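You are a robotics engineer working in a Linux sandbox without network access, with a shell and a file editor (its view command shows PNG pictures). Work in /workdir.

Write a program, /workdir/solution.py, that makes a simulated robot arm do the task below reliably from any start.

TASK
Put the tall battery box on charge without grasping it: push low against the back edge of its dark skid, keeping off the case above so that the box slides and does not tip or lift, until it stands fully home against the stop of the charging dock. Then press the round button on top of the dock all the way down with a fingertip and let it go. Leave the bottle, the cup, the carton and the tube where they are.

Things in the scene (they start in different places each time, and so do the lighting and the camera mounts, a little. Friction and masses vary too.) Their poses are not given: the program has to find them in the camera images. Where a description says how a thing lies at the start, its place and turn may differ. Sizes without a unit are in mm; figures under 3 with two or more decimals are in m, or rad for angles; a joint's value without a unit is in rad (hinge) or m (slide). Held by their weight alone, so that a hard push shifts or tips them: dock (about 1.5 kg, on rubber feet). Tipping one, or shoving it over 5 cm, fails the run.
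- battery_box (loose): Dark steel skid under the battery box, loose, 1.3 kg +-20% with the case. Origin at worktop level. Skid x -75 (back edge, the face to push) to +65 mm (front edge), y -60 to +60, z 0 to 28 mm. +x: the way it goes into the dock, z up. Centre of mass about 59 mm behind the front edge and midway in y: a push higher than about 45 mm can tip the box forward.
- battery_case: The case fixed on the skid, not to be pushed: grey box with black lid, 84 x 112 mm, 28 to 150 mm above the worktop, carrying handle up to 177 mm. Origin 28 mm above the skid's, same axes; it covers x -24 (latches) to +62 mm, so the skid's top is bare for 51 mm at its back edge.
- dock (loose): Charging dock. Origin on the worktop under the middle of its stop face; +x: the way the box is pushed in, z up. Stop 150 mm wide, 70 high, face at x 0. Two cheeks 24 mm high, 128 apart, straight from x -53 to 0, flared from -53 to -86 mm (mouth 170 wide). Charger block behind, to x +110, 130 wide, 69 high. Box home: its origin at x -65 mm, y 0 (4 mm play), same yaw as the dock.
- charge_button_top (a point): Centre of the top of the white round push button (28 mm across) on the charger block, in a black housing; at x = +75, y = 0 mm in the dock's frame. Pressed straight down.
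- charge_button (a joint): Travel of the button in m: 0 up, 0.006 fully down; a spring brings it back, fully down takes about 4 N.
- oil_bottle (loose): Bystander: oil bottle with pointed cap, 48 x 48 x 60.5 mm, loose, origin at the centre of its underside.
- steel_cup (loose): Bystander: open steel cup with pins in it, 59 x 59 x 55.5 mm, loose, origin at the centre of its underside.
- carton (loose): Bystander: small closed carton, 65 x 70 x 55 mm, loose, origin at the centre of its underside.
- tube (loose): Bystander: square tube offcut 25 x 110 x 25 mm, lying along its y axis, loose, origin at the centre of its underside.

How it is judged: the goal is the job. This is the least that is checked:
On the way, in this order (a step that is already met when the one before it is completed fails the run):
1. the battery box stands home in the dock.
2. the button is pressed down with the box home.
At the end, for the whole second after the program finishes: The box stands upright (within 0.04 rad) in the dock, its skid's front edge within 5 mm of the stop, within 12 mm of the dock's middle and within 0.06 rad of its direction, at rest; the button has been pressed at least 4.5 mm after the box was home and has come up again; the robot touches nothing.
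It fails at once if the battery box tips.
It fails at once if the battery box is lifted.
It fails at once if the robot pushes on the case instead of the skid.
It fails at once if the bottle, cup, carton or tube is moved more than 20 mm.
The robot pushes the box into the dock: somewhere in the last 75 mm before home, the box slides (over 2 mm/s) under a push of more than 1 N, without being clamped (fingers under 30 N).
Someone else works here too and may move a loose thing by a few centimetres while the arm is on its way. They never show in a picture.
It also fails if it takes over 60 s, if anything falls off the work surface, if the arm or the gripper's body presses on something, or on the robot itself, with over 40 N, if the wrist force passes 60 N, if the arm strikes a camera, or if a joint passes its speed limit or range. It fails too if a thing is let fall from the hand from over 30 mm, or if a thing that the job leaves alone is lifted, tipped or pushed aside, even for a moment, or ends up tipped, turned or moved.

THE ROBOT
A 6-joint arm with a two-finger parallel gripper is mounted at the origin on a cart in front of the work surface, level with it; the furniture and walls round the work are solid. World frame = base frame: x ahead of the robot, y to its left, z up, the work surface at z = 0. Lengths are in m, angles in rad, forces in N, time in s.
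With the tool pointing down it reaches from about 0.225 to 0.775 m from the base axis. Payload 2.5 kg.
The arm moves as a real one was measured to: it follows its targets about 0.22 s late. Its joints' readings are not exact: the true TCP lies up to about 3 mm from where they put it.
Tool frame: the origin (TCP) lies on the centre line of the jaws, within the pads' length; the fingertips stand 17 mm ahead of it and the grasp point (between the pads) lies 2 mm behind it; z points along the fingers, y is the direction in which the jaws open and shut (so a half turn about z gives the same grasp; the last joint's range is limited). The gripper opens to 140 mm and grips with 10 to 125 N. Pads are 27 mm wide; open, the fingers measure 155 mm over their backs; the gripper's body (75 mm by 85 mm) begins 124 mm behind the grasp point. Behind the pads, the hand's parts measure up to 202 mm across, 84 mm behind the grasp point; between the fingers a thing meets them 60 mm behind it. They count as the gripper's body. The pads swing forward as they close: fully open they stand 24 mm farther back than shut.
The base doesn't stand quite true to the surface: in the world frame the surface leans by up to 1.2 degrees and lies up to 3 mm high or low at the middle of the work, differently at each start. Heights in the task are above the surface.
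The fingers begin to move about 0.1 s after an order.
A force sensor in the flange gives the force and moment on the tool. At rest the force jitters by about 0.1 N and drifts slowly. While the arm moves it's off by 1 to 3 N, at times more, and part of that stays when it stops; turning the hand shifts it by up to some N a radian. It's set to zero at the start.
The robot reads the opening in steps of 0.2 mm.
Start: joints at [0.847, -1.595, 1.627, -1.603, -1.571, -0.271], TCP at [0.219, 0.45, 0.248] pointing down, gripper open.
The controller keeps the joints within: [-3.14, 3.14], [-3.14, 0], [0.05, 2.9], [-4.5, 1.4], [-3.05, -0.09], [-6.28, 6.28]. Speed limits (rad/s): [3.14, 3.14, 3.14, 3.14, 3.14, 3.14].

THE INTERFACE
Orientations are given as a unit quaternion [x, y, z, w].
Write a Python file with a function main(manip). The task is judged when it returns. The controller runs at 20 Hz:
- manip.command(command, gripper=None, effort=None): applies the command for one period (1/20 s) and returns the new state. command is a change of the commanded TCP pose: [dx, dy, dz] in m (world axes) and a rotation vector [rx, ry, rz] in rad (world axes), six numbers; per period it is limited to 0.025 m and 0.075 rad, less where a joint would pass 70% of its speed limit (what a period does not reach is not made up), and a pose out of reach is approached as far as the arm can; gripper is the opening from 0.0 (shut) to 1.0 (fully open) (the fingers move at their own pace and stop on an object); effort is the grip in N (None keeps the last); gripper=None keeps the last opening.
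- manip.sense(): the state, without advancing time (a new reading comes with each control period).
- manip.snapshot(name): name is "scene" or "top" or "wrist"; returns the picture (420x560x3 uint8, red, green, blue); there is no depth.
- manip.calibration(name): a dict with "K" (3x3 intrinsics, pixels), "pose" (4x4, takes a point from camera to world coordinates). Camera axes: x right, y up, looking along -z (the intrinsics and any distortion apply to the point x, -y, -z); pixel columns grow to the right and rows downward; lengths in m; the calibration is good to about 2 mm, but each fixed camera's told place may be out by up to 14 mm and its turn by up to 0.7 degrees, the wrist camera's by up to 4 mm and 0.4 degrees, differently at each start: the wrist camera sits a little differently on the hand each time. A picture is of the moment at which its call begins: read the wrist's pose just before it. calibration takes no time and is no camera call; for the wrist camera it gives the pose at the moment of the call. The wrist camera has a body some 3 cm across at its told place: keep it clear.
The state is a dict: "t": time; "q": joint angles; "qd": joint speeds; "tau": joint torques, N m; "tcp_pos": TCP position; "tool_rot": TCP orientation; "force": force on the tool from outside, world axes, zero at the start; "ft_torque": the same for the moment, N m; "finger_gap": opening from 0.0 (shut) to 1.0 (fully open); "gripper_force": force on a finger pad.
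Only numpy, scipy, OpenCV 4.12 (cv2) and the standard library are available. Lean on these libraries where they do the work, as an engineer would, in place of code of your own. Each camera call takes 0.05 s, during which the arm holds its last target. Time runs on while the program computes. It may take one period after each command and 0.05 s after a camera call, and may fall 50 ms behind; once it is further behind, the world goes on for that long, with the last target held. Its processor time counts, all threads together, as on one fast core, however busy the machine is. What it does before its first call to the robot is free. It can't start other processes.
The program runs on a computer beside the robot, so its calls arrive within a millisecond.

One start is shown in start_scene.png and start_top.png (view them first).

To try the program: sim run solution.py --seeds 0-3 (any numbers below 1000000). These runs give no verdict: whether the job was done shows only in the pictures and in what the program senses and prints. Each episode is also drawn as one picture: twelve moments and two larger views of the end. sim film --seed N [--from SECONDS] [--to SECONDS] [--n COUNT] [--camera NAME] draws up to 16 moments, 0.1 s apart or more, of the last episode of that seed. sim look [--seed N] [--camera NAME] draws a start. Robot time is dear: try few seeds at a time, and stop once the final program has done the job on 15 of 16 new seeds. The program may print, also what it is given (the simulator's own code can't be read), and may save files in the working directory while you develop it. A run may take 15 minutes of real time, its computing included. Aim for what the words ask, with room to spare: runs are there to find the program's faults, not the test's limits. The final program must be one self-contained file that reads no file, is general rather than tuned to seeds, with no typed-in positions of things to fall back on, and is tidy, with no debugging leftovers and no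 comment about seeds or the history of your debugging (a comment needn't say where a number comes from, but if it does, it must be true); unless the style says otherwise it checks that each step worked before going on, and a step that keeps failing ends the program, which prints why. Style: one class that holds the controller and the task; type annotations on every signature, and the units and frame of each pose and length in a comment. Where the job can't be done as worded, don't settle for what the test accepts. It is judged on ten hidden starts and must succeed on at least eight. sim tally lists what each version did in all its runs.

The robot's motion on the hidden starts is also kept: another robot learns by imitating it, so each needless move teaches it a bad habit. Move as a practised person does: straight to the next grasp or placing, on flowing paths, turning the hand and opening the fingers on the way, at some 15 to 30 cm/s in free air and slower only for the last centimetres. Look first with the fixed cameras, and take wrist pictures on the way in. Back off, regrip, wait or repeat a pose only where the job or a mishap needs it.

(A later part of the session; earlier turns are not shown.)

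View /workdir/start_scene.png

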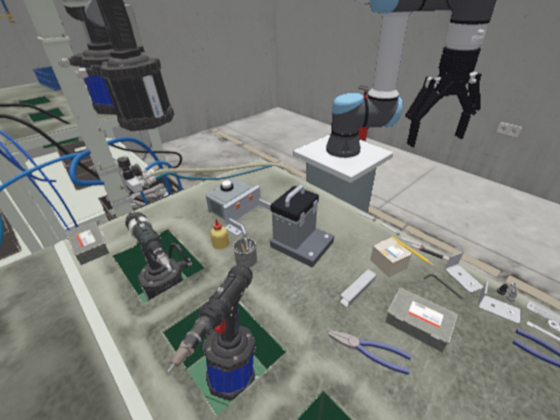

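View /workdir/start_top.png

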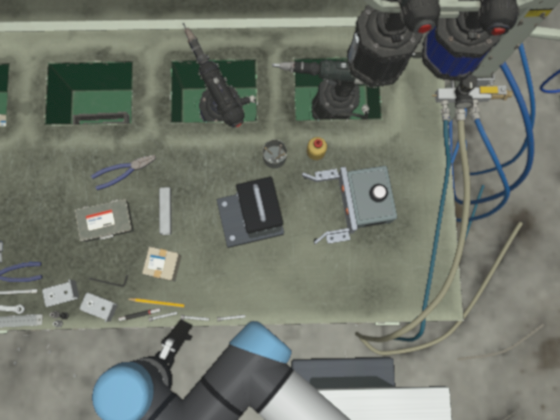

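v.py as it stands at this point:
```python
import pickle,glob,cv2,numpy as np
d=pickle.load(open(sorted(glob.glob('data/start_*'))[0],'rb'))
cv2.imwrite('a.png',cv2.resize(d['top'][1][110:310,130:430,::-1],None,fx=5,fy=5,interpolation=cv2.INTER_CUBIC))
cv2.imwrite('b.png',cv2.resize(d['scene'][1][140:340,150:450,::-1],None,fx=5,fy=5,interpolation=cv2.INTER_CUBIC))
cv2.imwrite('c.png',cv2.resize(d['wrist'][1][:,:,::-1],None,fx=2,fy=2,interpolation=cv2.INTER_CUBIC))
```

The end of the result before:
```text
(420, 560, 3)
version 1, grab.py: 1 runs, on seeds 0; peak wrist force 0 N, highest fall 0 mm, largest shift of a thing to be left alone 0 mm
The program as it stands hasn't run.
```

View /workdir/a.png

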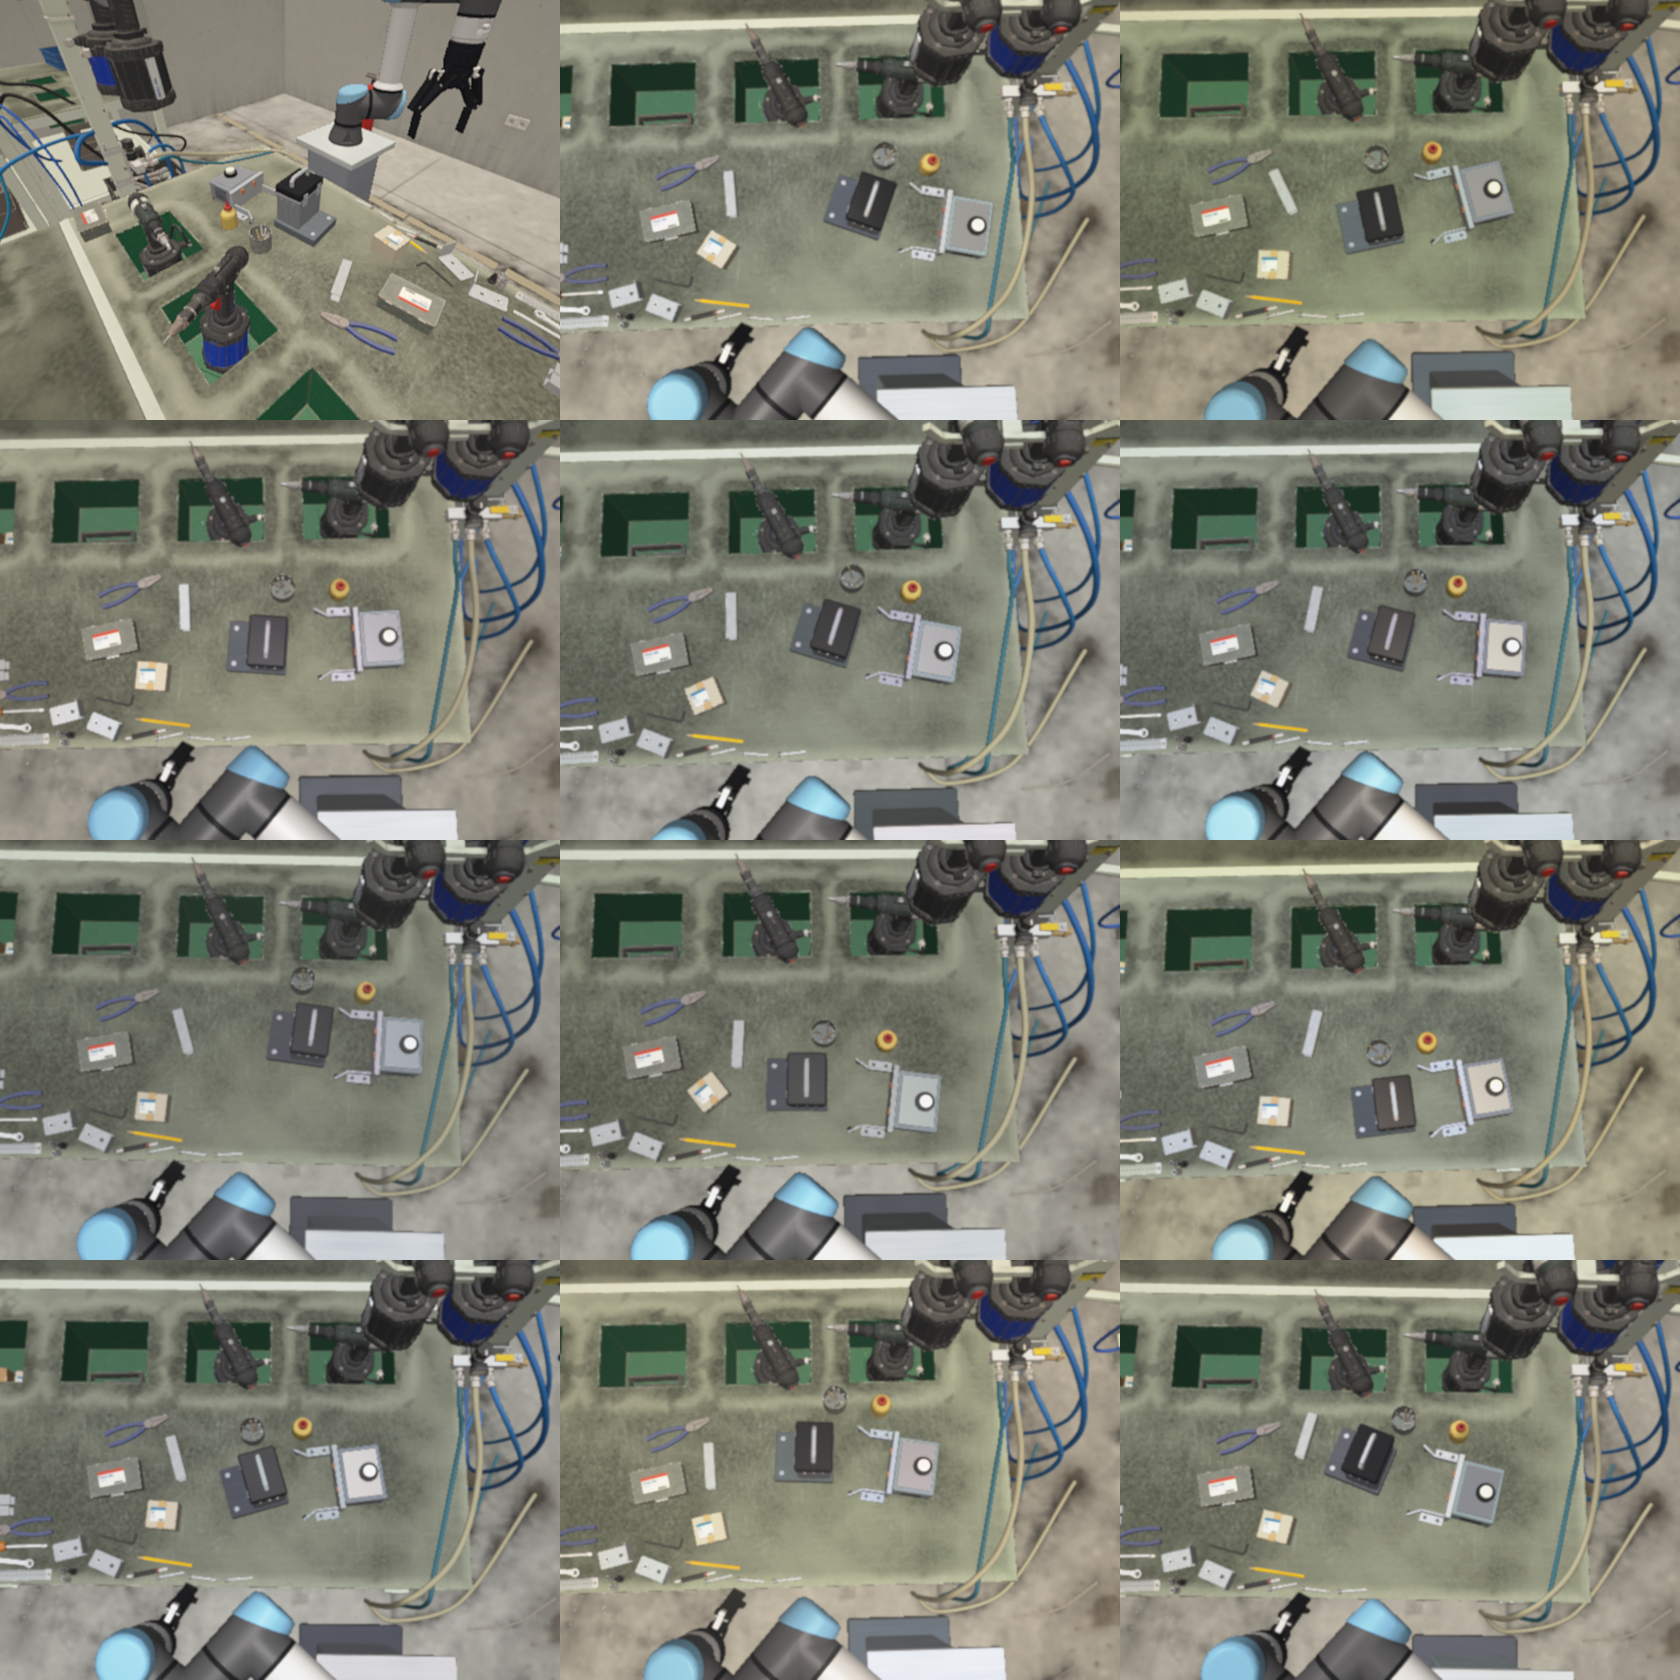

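```bash
cd /workdir; cat > v.py <<'E'
import pickle,glob,cv2,numpy as np
np.set_printoptions(precision=4,suppress=True)
d=pickle.load(open(sorted(glob.glob('data/start_*'))[0],'rb'))
def bp(c,uv,z):
    K,T=c['K'],c['pose']; r=np.linalg.solve(K,[*uv,1])*[1,-1,-1]; r=T[:3,:3]@r
    return T[:3,3]+r*(z-T[2,3])/r[2]
t=lambda u,v,z:bp(d['top'][0],(130+u/5-.5,110+v/5-.5),z)
s=lambda u,v,z:bp(d['scene'][0],(150+u/5-.5,140+v/5-.5),z)
print(t(563,421,.028),t(532,594,.028),t(1222,667,.085),t(1103,478,.07),t(1030,797,.07))
print(s(700,565,.028),s(828,500,.028),s(517,163,.085))
print(t(537,380,.028),t(497,625,.028),t(785,672,.028))
for z in (0,.05,.1,.15,.2): print(z,t(600,100,z),s(470,660,z))
E
python3 v.py
```

```text
[0.6325 0.3344 0.028 ] [0.5497 0.3484 0.028 ] [0.5072 0.0357 0.085 ] [0.596  0.0847 0.07  ] [0.4508 0.1211 0.07  ]
[0.6072 0.3258 0.028 ] [0.5216 0.3386 0.028 ] [0.4791 0.0193 0.085 ]
[0.6524 0.3469 0.028 ] [0.5351 0.3647 0.028 ] [0.5125 0.23   0.028 ]
0 [0.7998 0.319  0.    ] [0.7213 0.274  0.    ]
0.05 [0.7836 0.3164 0.05  ] [0.7447 0.3107 0.05  ]
0.1 [0.7675 0.3137 0.1   ] [0.768  0.3475 0.1   ]
0.15 [0.7513 0.3111 0.15  ] [0.7913 0.3843 0.15  ]
0.2 [0.7351 0.3085 0.2   ] [0.8147 0.4211 0.2   ]
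```

```bash
cd /workdir; cat > survey.py <<'E'
import numpy as np, pickle
from scipy.spatial.transform import Rotation as R
def main(m):
    s=m.sense(); p=s['tcp_pos'].copy(); r=R.from_quat(s['tool_rot']); log=[]; shots=[]
    def rot(yaw): return R.from_euler('z',yaw)*R.from_euler('x',np.pi)
    def go(P,yaw,g,T):
        nonlocal p,r
        p0,r0=p.copy(),r; dr=(rot(yaw)*r0.inv()).as_rotvec(); n=int(T*20)
        for i in range(1,n+13):
            u=min(i/n,1); u=u**3*(10-15*u+6*u*u)
            pn=p0+(np.array(P)-p0)*u; rn=R.from_rotvec(dr*u)*r0
            s=m.command(np.r_[pn-p,(rn*r.inv()).as_rotvec()],gripper=g); p,r=pn,rn
            log.append((s,p.copy()))
        shot()
    def shot():
        d={'state':m.sense()}
        for n in ('wrist','top','scene'): d[n]=(m.calibration(n),m.snapshot(n))
        shots.append(d)
    shot(); y=np.pi/2-.165
    go([.45,.42,.25],y,.55,1.4)
    go([.59,.39,.15],y,.55,1.2)
    go([.59,.39,.06],y,.55,.8)
    go([.59,.385,.02],y,.55,.6)
    go([.59,.39,.23],y,.55,1.2)
    go([.55,.22,.23],y,0,1.2)
    go([.50,.06,.23],y,0,1.2)
    go([.50,.03,.13],y,0,1.0)
    go([.44,.10,.15],y-.8,0,1.2)
    pickle.dump((shots,log),open('data/survey.pkl','wb'))
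E
sim run survey.py --seeds 0; python3 -c "
import pickle,cv2,numpy as np
S,L=pickle.load(open('data/survey.pkl','rb'))
for k,rng in (('a',range(1,5)),('b',range(5,10))):
  cv2.imwrite(k+'.png',np.vstack([np.hstack([S[i][n][1][:,:,::-1] for n in ('wrist','top','scene')]) for i in rng]))
"
```

View /workdir/a.png

View /workdir/b.png

```text
seed 0: ran (18.0 s)
  peaks (forces smoothed over 0.04 s; joint_speed as a share of its limit): {'wrist_N': 0.98, 'joint_speed': 0.42}
seed 0 drawn, picture: /workdir/pics/film_2_0.png
1 run
```

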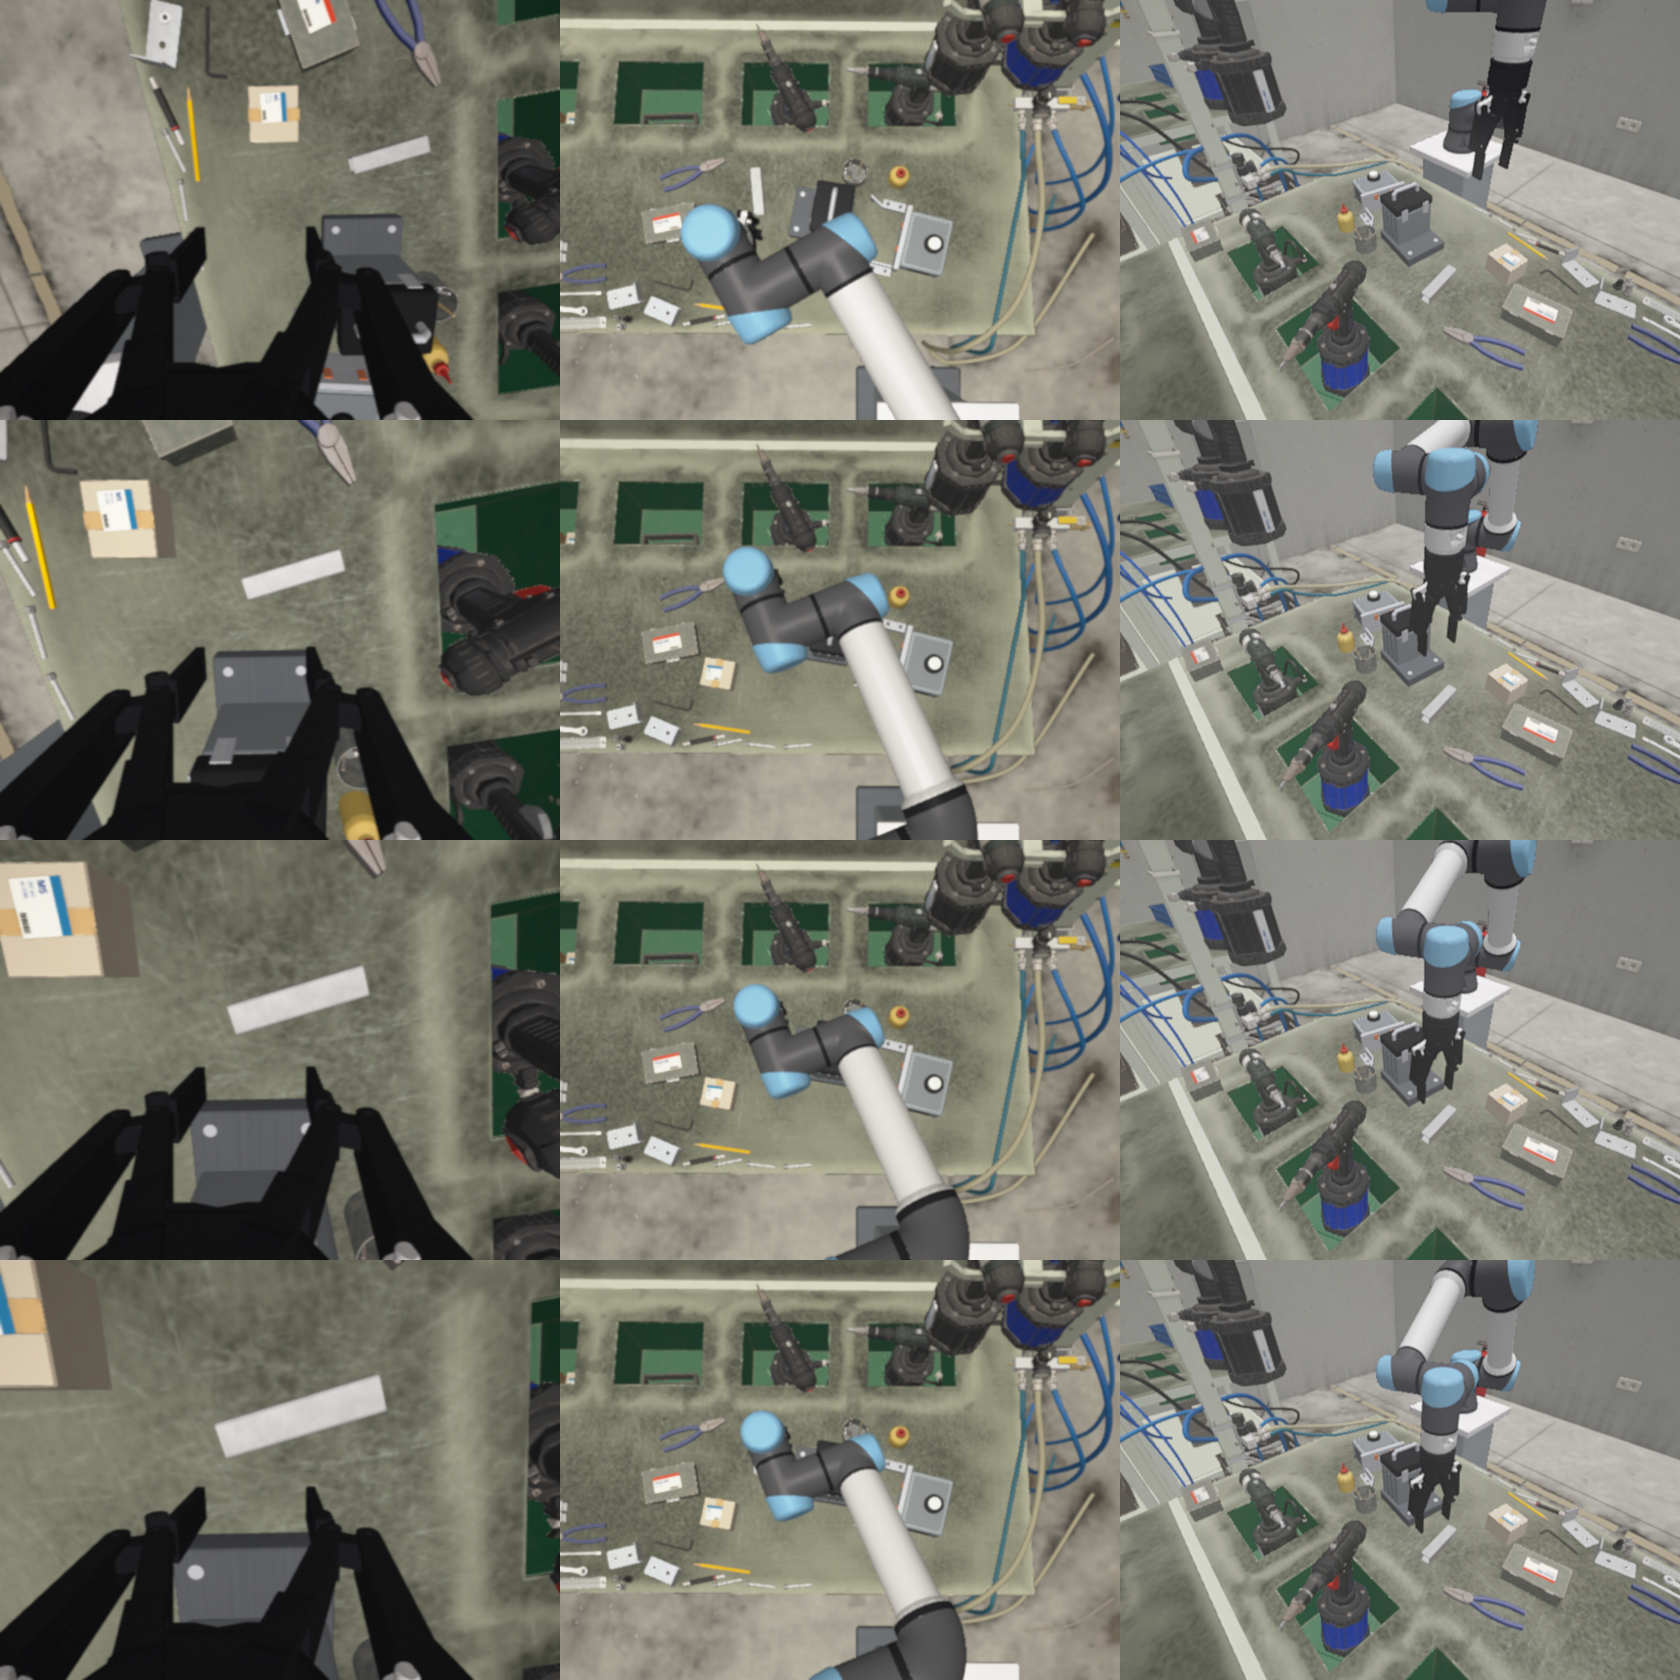

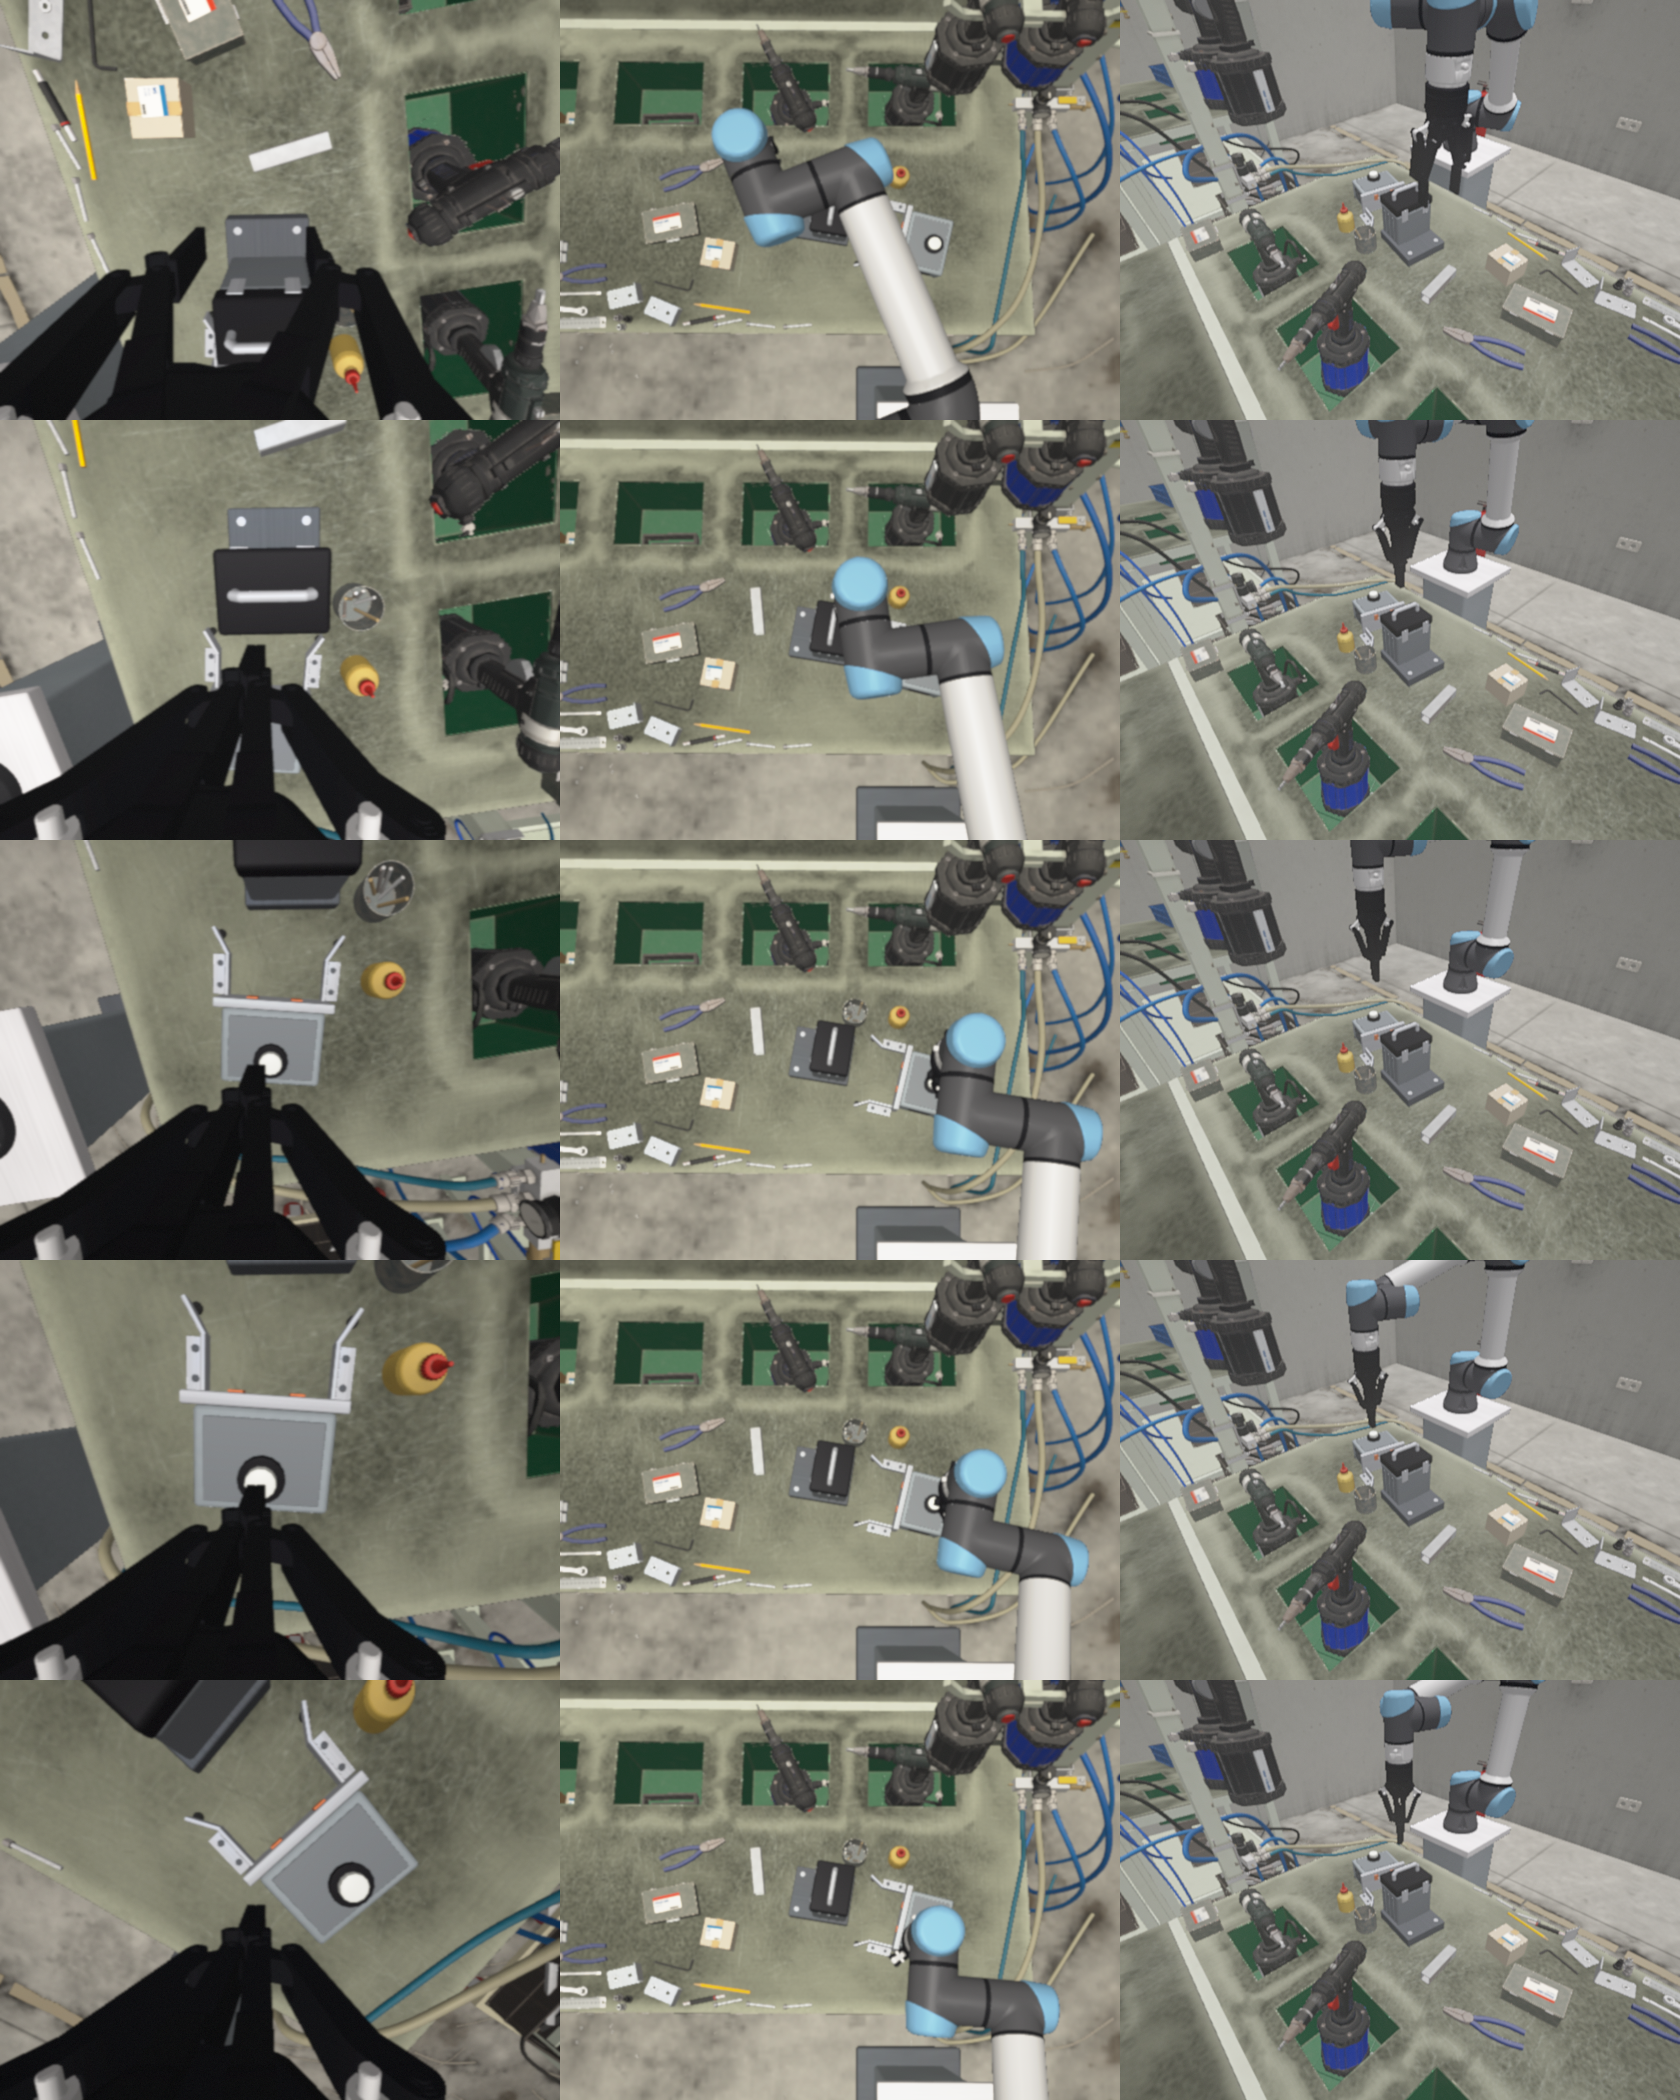

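```bash
cd /workdir; cat > v.py <<'E'
import pickle,cv2,numpy as np
np.set_printoptions(precision=4,suppress=True,linewidth=150)
S,L=pickle.load(open('data/survey.pkl','rb'))
def crop(i,n,x,y,w=200,h=200,f=4): return cv2.resize(S[i][n][1][y:y+h,x:x+w,::-1],None,fx=f,fy=f,interpolation=cv2.INTER_CUBIC)
g=lambda im:(255*(im/255.)**.7).astype('u1')
cv2.imwrite('a.png',g(np.vstack([np.hstack([crop(5,'wrist',170,190),crop(6,'wrist',170,60)]),np.hstack([crop(3,'wrist',160,200),crop(4,'wrist',150,210)])])))
cv2.imwrite('b.png',np.vstack([np.hstack([crop(8,'wrist',170,20,200,250),crop(9,'wrist',200,20,200,250)]),np.hstack([crop(8,'scene',195,150,100,100,8),crop(4,'scene',195,150,100,100,8)])]))
for s,p in L[:42]: print(round(s['t'],2),p,s['tcp_pos'],s['force'],s['finger_gap'])
for d in S: print(d['state']['tcp_pos'],d['state']['force'],d['state']['q'],d['state']['finger_gap'])
E
python3 v.py; (for s in $(seq 13 60); do sim look --seed $s --camera top >/dev/null; done)
```

View /workdir/a.png

View /workdir/b.png

```text
0.2 [0.2188 0.4496 0.2482] [0.2187 0.4496 0.2482] [-0.2501 -0.0711 -0.2713] 0.9997499999999999
0.25 [0.2195 0.4495 0.2482] [0.2187 0.4496 0.2482] [-0.122  -0.2268  0.0026] 0.9997499999999999
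0.3 [0.2211 0.4493 0.2482] [0.2188 0.4496 0.2482] [-0.2206 -0.0586 -0.3433] 0.928892857142857
0.35 [0.2241 0.4489 0.2482] [0.2191 0.4496 0.2482] [-0.2232  0.2887 -0.0859] 0.8403214285714284
0.4 [0.2286 0.4484 0.2483] [0.2197 0.4495 0.2482] [-0.53   -0.0036  0.0782] 0.7517499999999999
0.45 [0.2348 0.4476 0.2483] [0.221  0.4494 0.2482] [-0.6577 -0.0729 -0.1378] 0.6620714285714284
0.5 [0.2427 0.4466 0.2484] [0.2232 0.4491 0.2483] [-1.0045  0.0574 -0.3881] 0.572392857142857
0.55 [0.2522 0.4453 0.2485] [0.2266 0.4487 0.2483] [-1.4552  0.2278 -0.7634] 0.55025
0.6 [0.2633 0.4439 0.2485] [0.2312 0.4481 0.2483] [-1.708  -0.0794 -0.2974] 0.55025
0.65 [0.2757 0.4423 0.2486] [0.2373 0.4474 0.2484] [-1.6786  1.0552  0.2961] 0.55025
0.7 [0.2893 0.4406 0.2487] [0.2449 0.4466 0.2485] [-2.3616  0.2091 -0.2499] 0.55025
0.75 [0.3038 0.4387 0.2489] [0.2539 0.4456 0.2486] [-2.6258 -0.0839  0.4596] 0.55025
0.8 [0.3189 0.4368 0.249 ] [0.2642 0.4444 0.2488] [-2.167   0.5725 -0.5303] 0.55025
0.85 [0.3344 0.4348 0.2491] [0.2758 0.443  0.2489] [-1.268  -0.5363  0.0467] 0.55025
0.9 [0.3498 0.4328 0.2492] [0.2885 0.4416 0.249 ] [-2.1247  0.0286 -0.3924] 0.55025
0.95 [0.3649 0.4309 0.2493] [0.3021 0.44   0.2492] [-2.3637 -0.4581 -0.5796] 0.55025
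1.0 [0.3794 0.429  0.2495] [0.3162 0.4383 0.2494] [-1.8904  0.5265 -0.8821] 0.55025
1.05 [0.393  0.4273 0.2496] [0.3307 0.4365 0.2495] [-1.8509  0.3903 -0.2261] 0.55025
1.1 [0.4055 0.4257 0.2497] [0.3452 0.4347 0.2496] [-1.785   0.3948 -0.5498] 0.55025
1.15 [0.4165 0.4243 0.2497] [0.3596 0.4329 0.2498] [-1.3531  0.2405 -0.2703] 0.55025
1.2 [0.4261 0.4231 0.2498] [0.3734 0.4311 0.2499] [-0.9767  1.138  -0.6896] 0.55025
1.25 [0.4339 0.4221 0.2499] [0.3864 0.4293 0.2499] [-2.2198  0.0693  0.141 ] 0.55025
1.3 [0.4401 0.4213 0.2499] [0.3985 0.4276 0.25  ] [-2.9549  0.1582 -0.2401] 0.55025
1.35 [0.4446 0.4207 0.25  ] [0.4093 0.4261 0.25  ] [-2.3089  0.4653 -1.1349] 0.55025
1.4 [0.4476 0.4203 0.25  ] [0.4188 0.4247 0.25  ] [-1.9841  1.5441 -0.6968] 0.55025
1.45 [0.4492 0.4201 0.25  ] [0.4268 0.4235 0.25  ] [-2.1392 -0.519  -0.2812] 0.55025
1.5 [0.4499 0.42   0.25  ] [0.4333 0.4225 0.2499] [-2.1378  1.0456 -0.2867] 0.55025
1.55 [0.45 0.42 0.25] [0.4384 0.4218 0.2499] [-2.4608  0.4265 -0.2459] 0.55025
1.6 [0.45 0.42 0.25] [0.4422 0.4212 0.2499] [-2.3749  1.0766 -0.5144] 0.55025
1.65 [0.45 0.42 0.25] [0.4448 0.4208 0.2499] [-1.9079  0.8773 -0.2569] 0.55025
1.7 [0.45 0.42 0.25] [0.4466 0.4205 0.2499] [-3.01    0.2094 -0.425 ] 0.55025
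1.75 [0.45 0.42 0.25] [0.4478 0.4203 0.2499] [-2.4348  0.6705 -0.8995] 0.55025
1.8 [0.45 0.42 0.25] [0.4486 0.4202 0.2499] [-2.8079  0.3755 -0.5207] 0.55025
1.85 [0.45 0.42 0.25] [0.4491 0.4201 0.25  ] [-2.5772  0.5767 -0.5102] 0.55025
1.9 [0.45 0.42 0.25] [0.4494 0.4201 0.25  ] [-2.6695  0.5334 -0.4808] 0.55025
1.95 [0.45 0.42 0.25] [0.4496 0.4201 0.25  ] [-2.4821  0.5868 -0.4255] 0.55025
2.0 [0.45 0.42 0.25] [0.4498 0.42   0.25  ] [-2.7729  0.373  -0.3749] 0.55025
2.05 [0.45 0.42 0.25] [0.4498 0.42   0.25  ] [-2.759   0.4411 -0.7893] 0.55025
2.1 [0.45 0.42 0.25] [0.4499 0.42   0.25  ] [-2.8752  0.5241 -0.6603] 0.55025
2.15 [0.45 0.42 0.25] [0.4499 0.42   0.25  ] [-2.9093  0.7325 -0.9674] 0.55025
2.35 [0.4501 0.42   0.2499] [0.45 0.42 0.25] [-2.9406  0.5304 -0.5214] 0.55025
2.4 [0.4507 0.4198 0.2495] [0.45 0.42 0.25] [-3.0046  0.9101 -0.7493] 0.55025
[0.2187 0.4496 0.2482] [0. 0. 0.] [ 0.8467 -1.5945  1.6272 -1.6035 -1.5708 -0.2713] 0.9997499999999999
[0.4499 0.42   0.25  ] [-2.9093  0.7325 -0.9674] [ 0.5316 -1.312   1.3043 -1.5631 -1.5708 -0.8742] 0.55025
[0.5899 0.39   0.15  ] [-3.4622  0.242  -0.0388] [ 0.3935 -1.0631  1.2102 -1.718  -1.5708 -1.0123] 0.55025
[0.59   0.39   0.0601] [-3.11    0.2933  0.1996] [ 0.3935 -1.0083  1.3615 -1.9239 -1.5708 -1.0123] 0.55025
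[0.59   0.385  0.0201] [-3.2485  1.0482 -0.0082] [ 0.3868 -0.9774  1.4214 -2.0148 -1.5708 -1.019 ] 0.55025
[0.59   0.39   0.2299] [-3.1899  0.3899 -0.5016] [ 0.3935 -1.0729  1.0209 -1.5188 -1.5708 -1.0123] 0.55025
[0.55   0.2201 0.23  ] [-2.7145  0.8083  0.3648] [ 0.1524 -1.3678  1.425  -1.628  -1.5708 -1.2534] 0.0
[0.5    0.0601 0.23  ] [-2.4956  0.8218 -0.1391] [-0.1498 -1.5833  1.6627 -1.6502 -1.5708 -1.5556] 0.0
[0.5    0.03   0.1301] [-2.9557  0.3504  0.3355] [-0.2109 -1.5399  1.8803 -1.9112 -1.5708 -1.6167] 0.0
[0.44 0.1  0.15] [ 4.0922 -1.8158 -0.0809] [-0.0781 -1.6787  1.9596 -1.8517 -1.5708 -0.6843] 0.0
```

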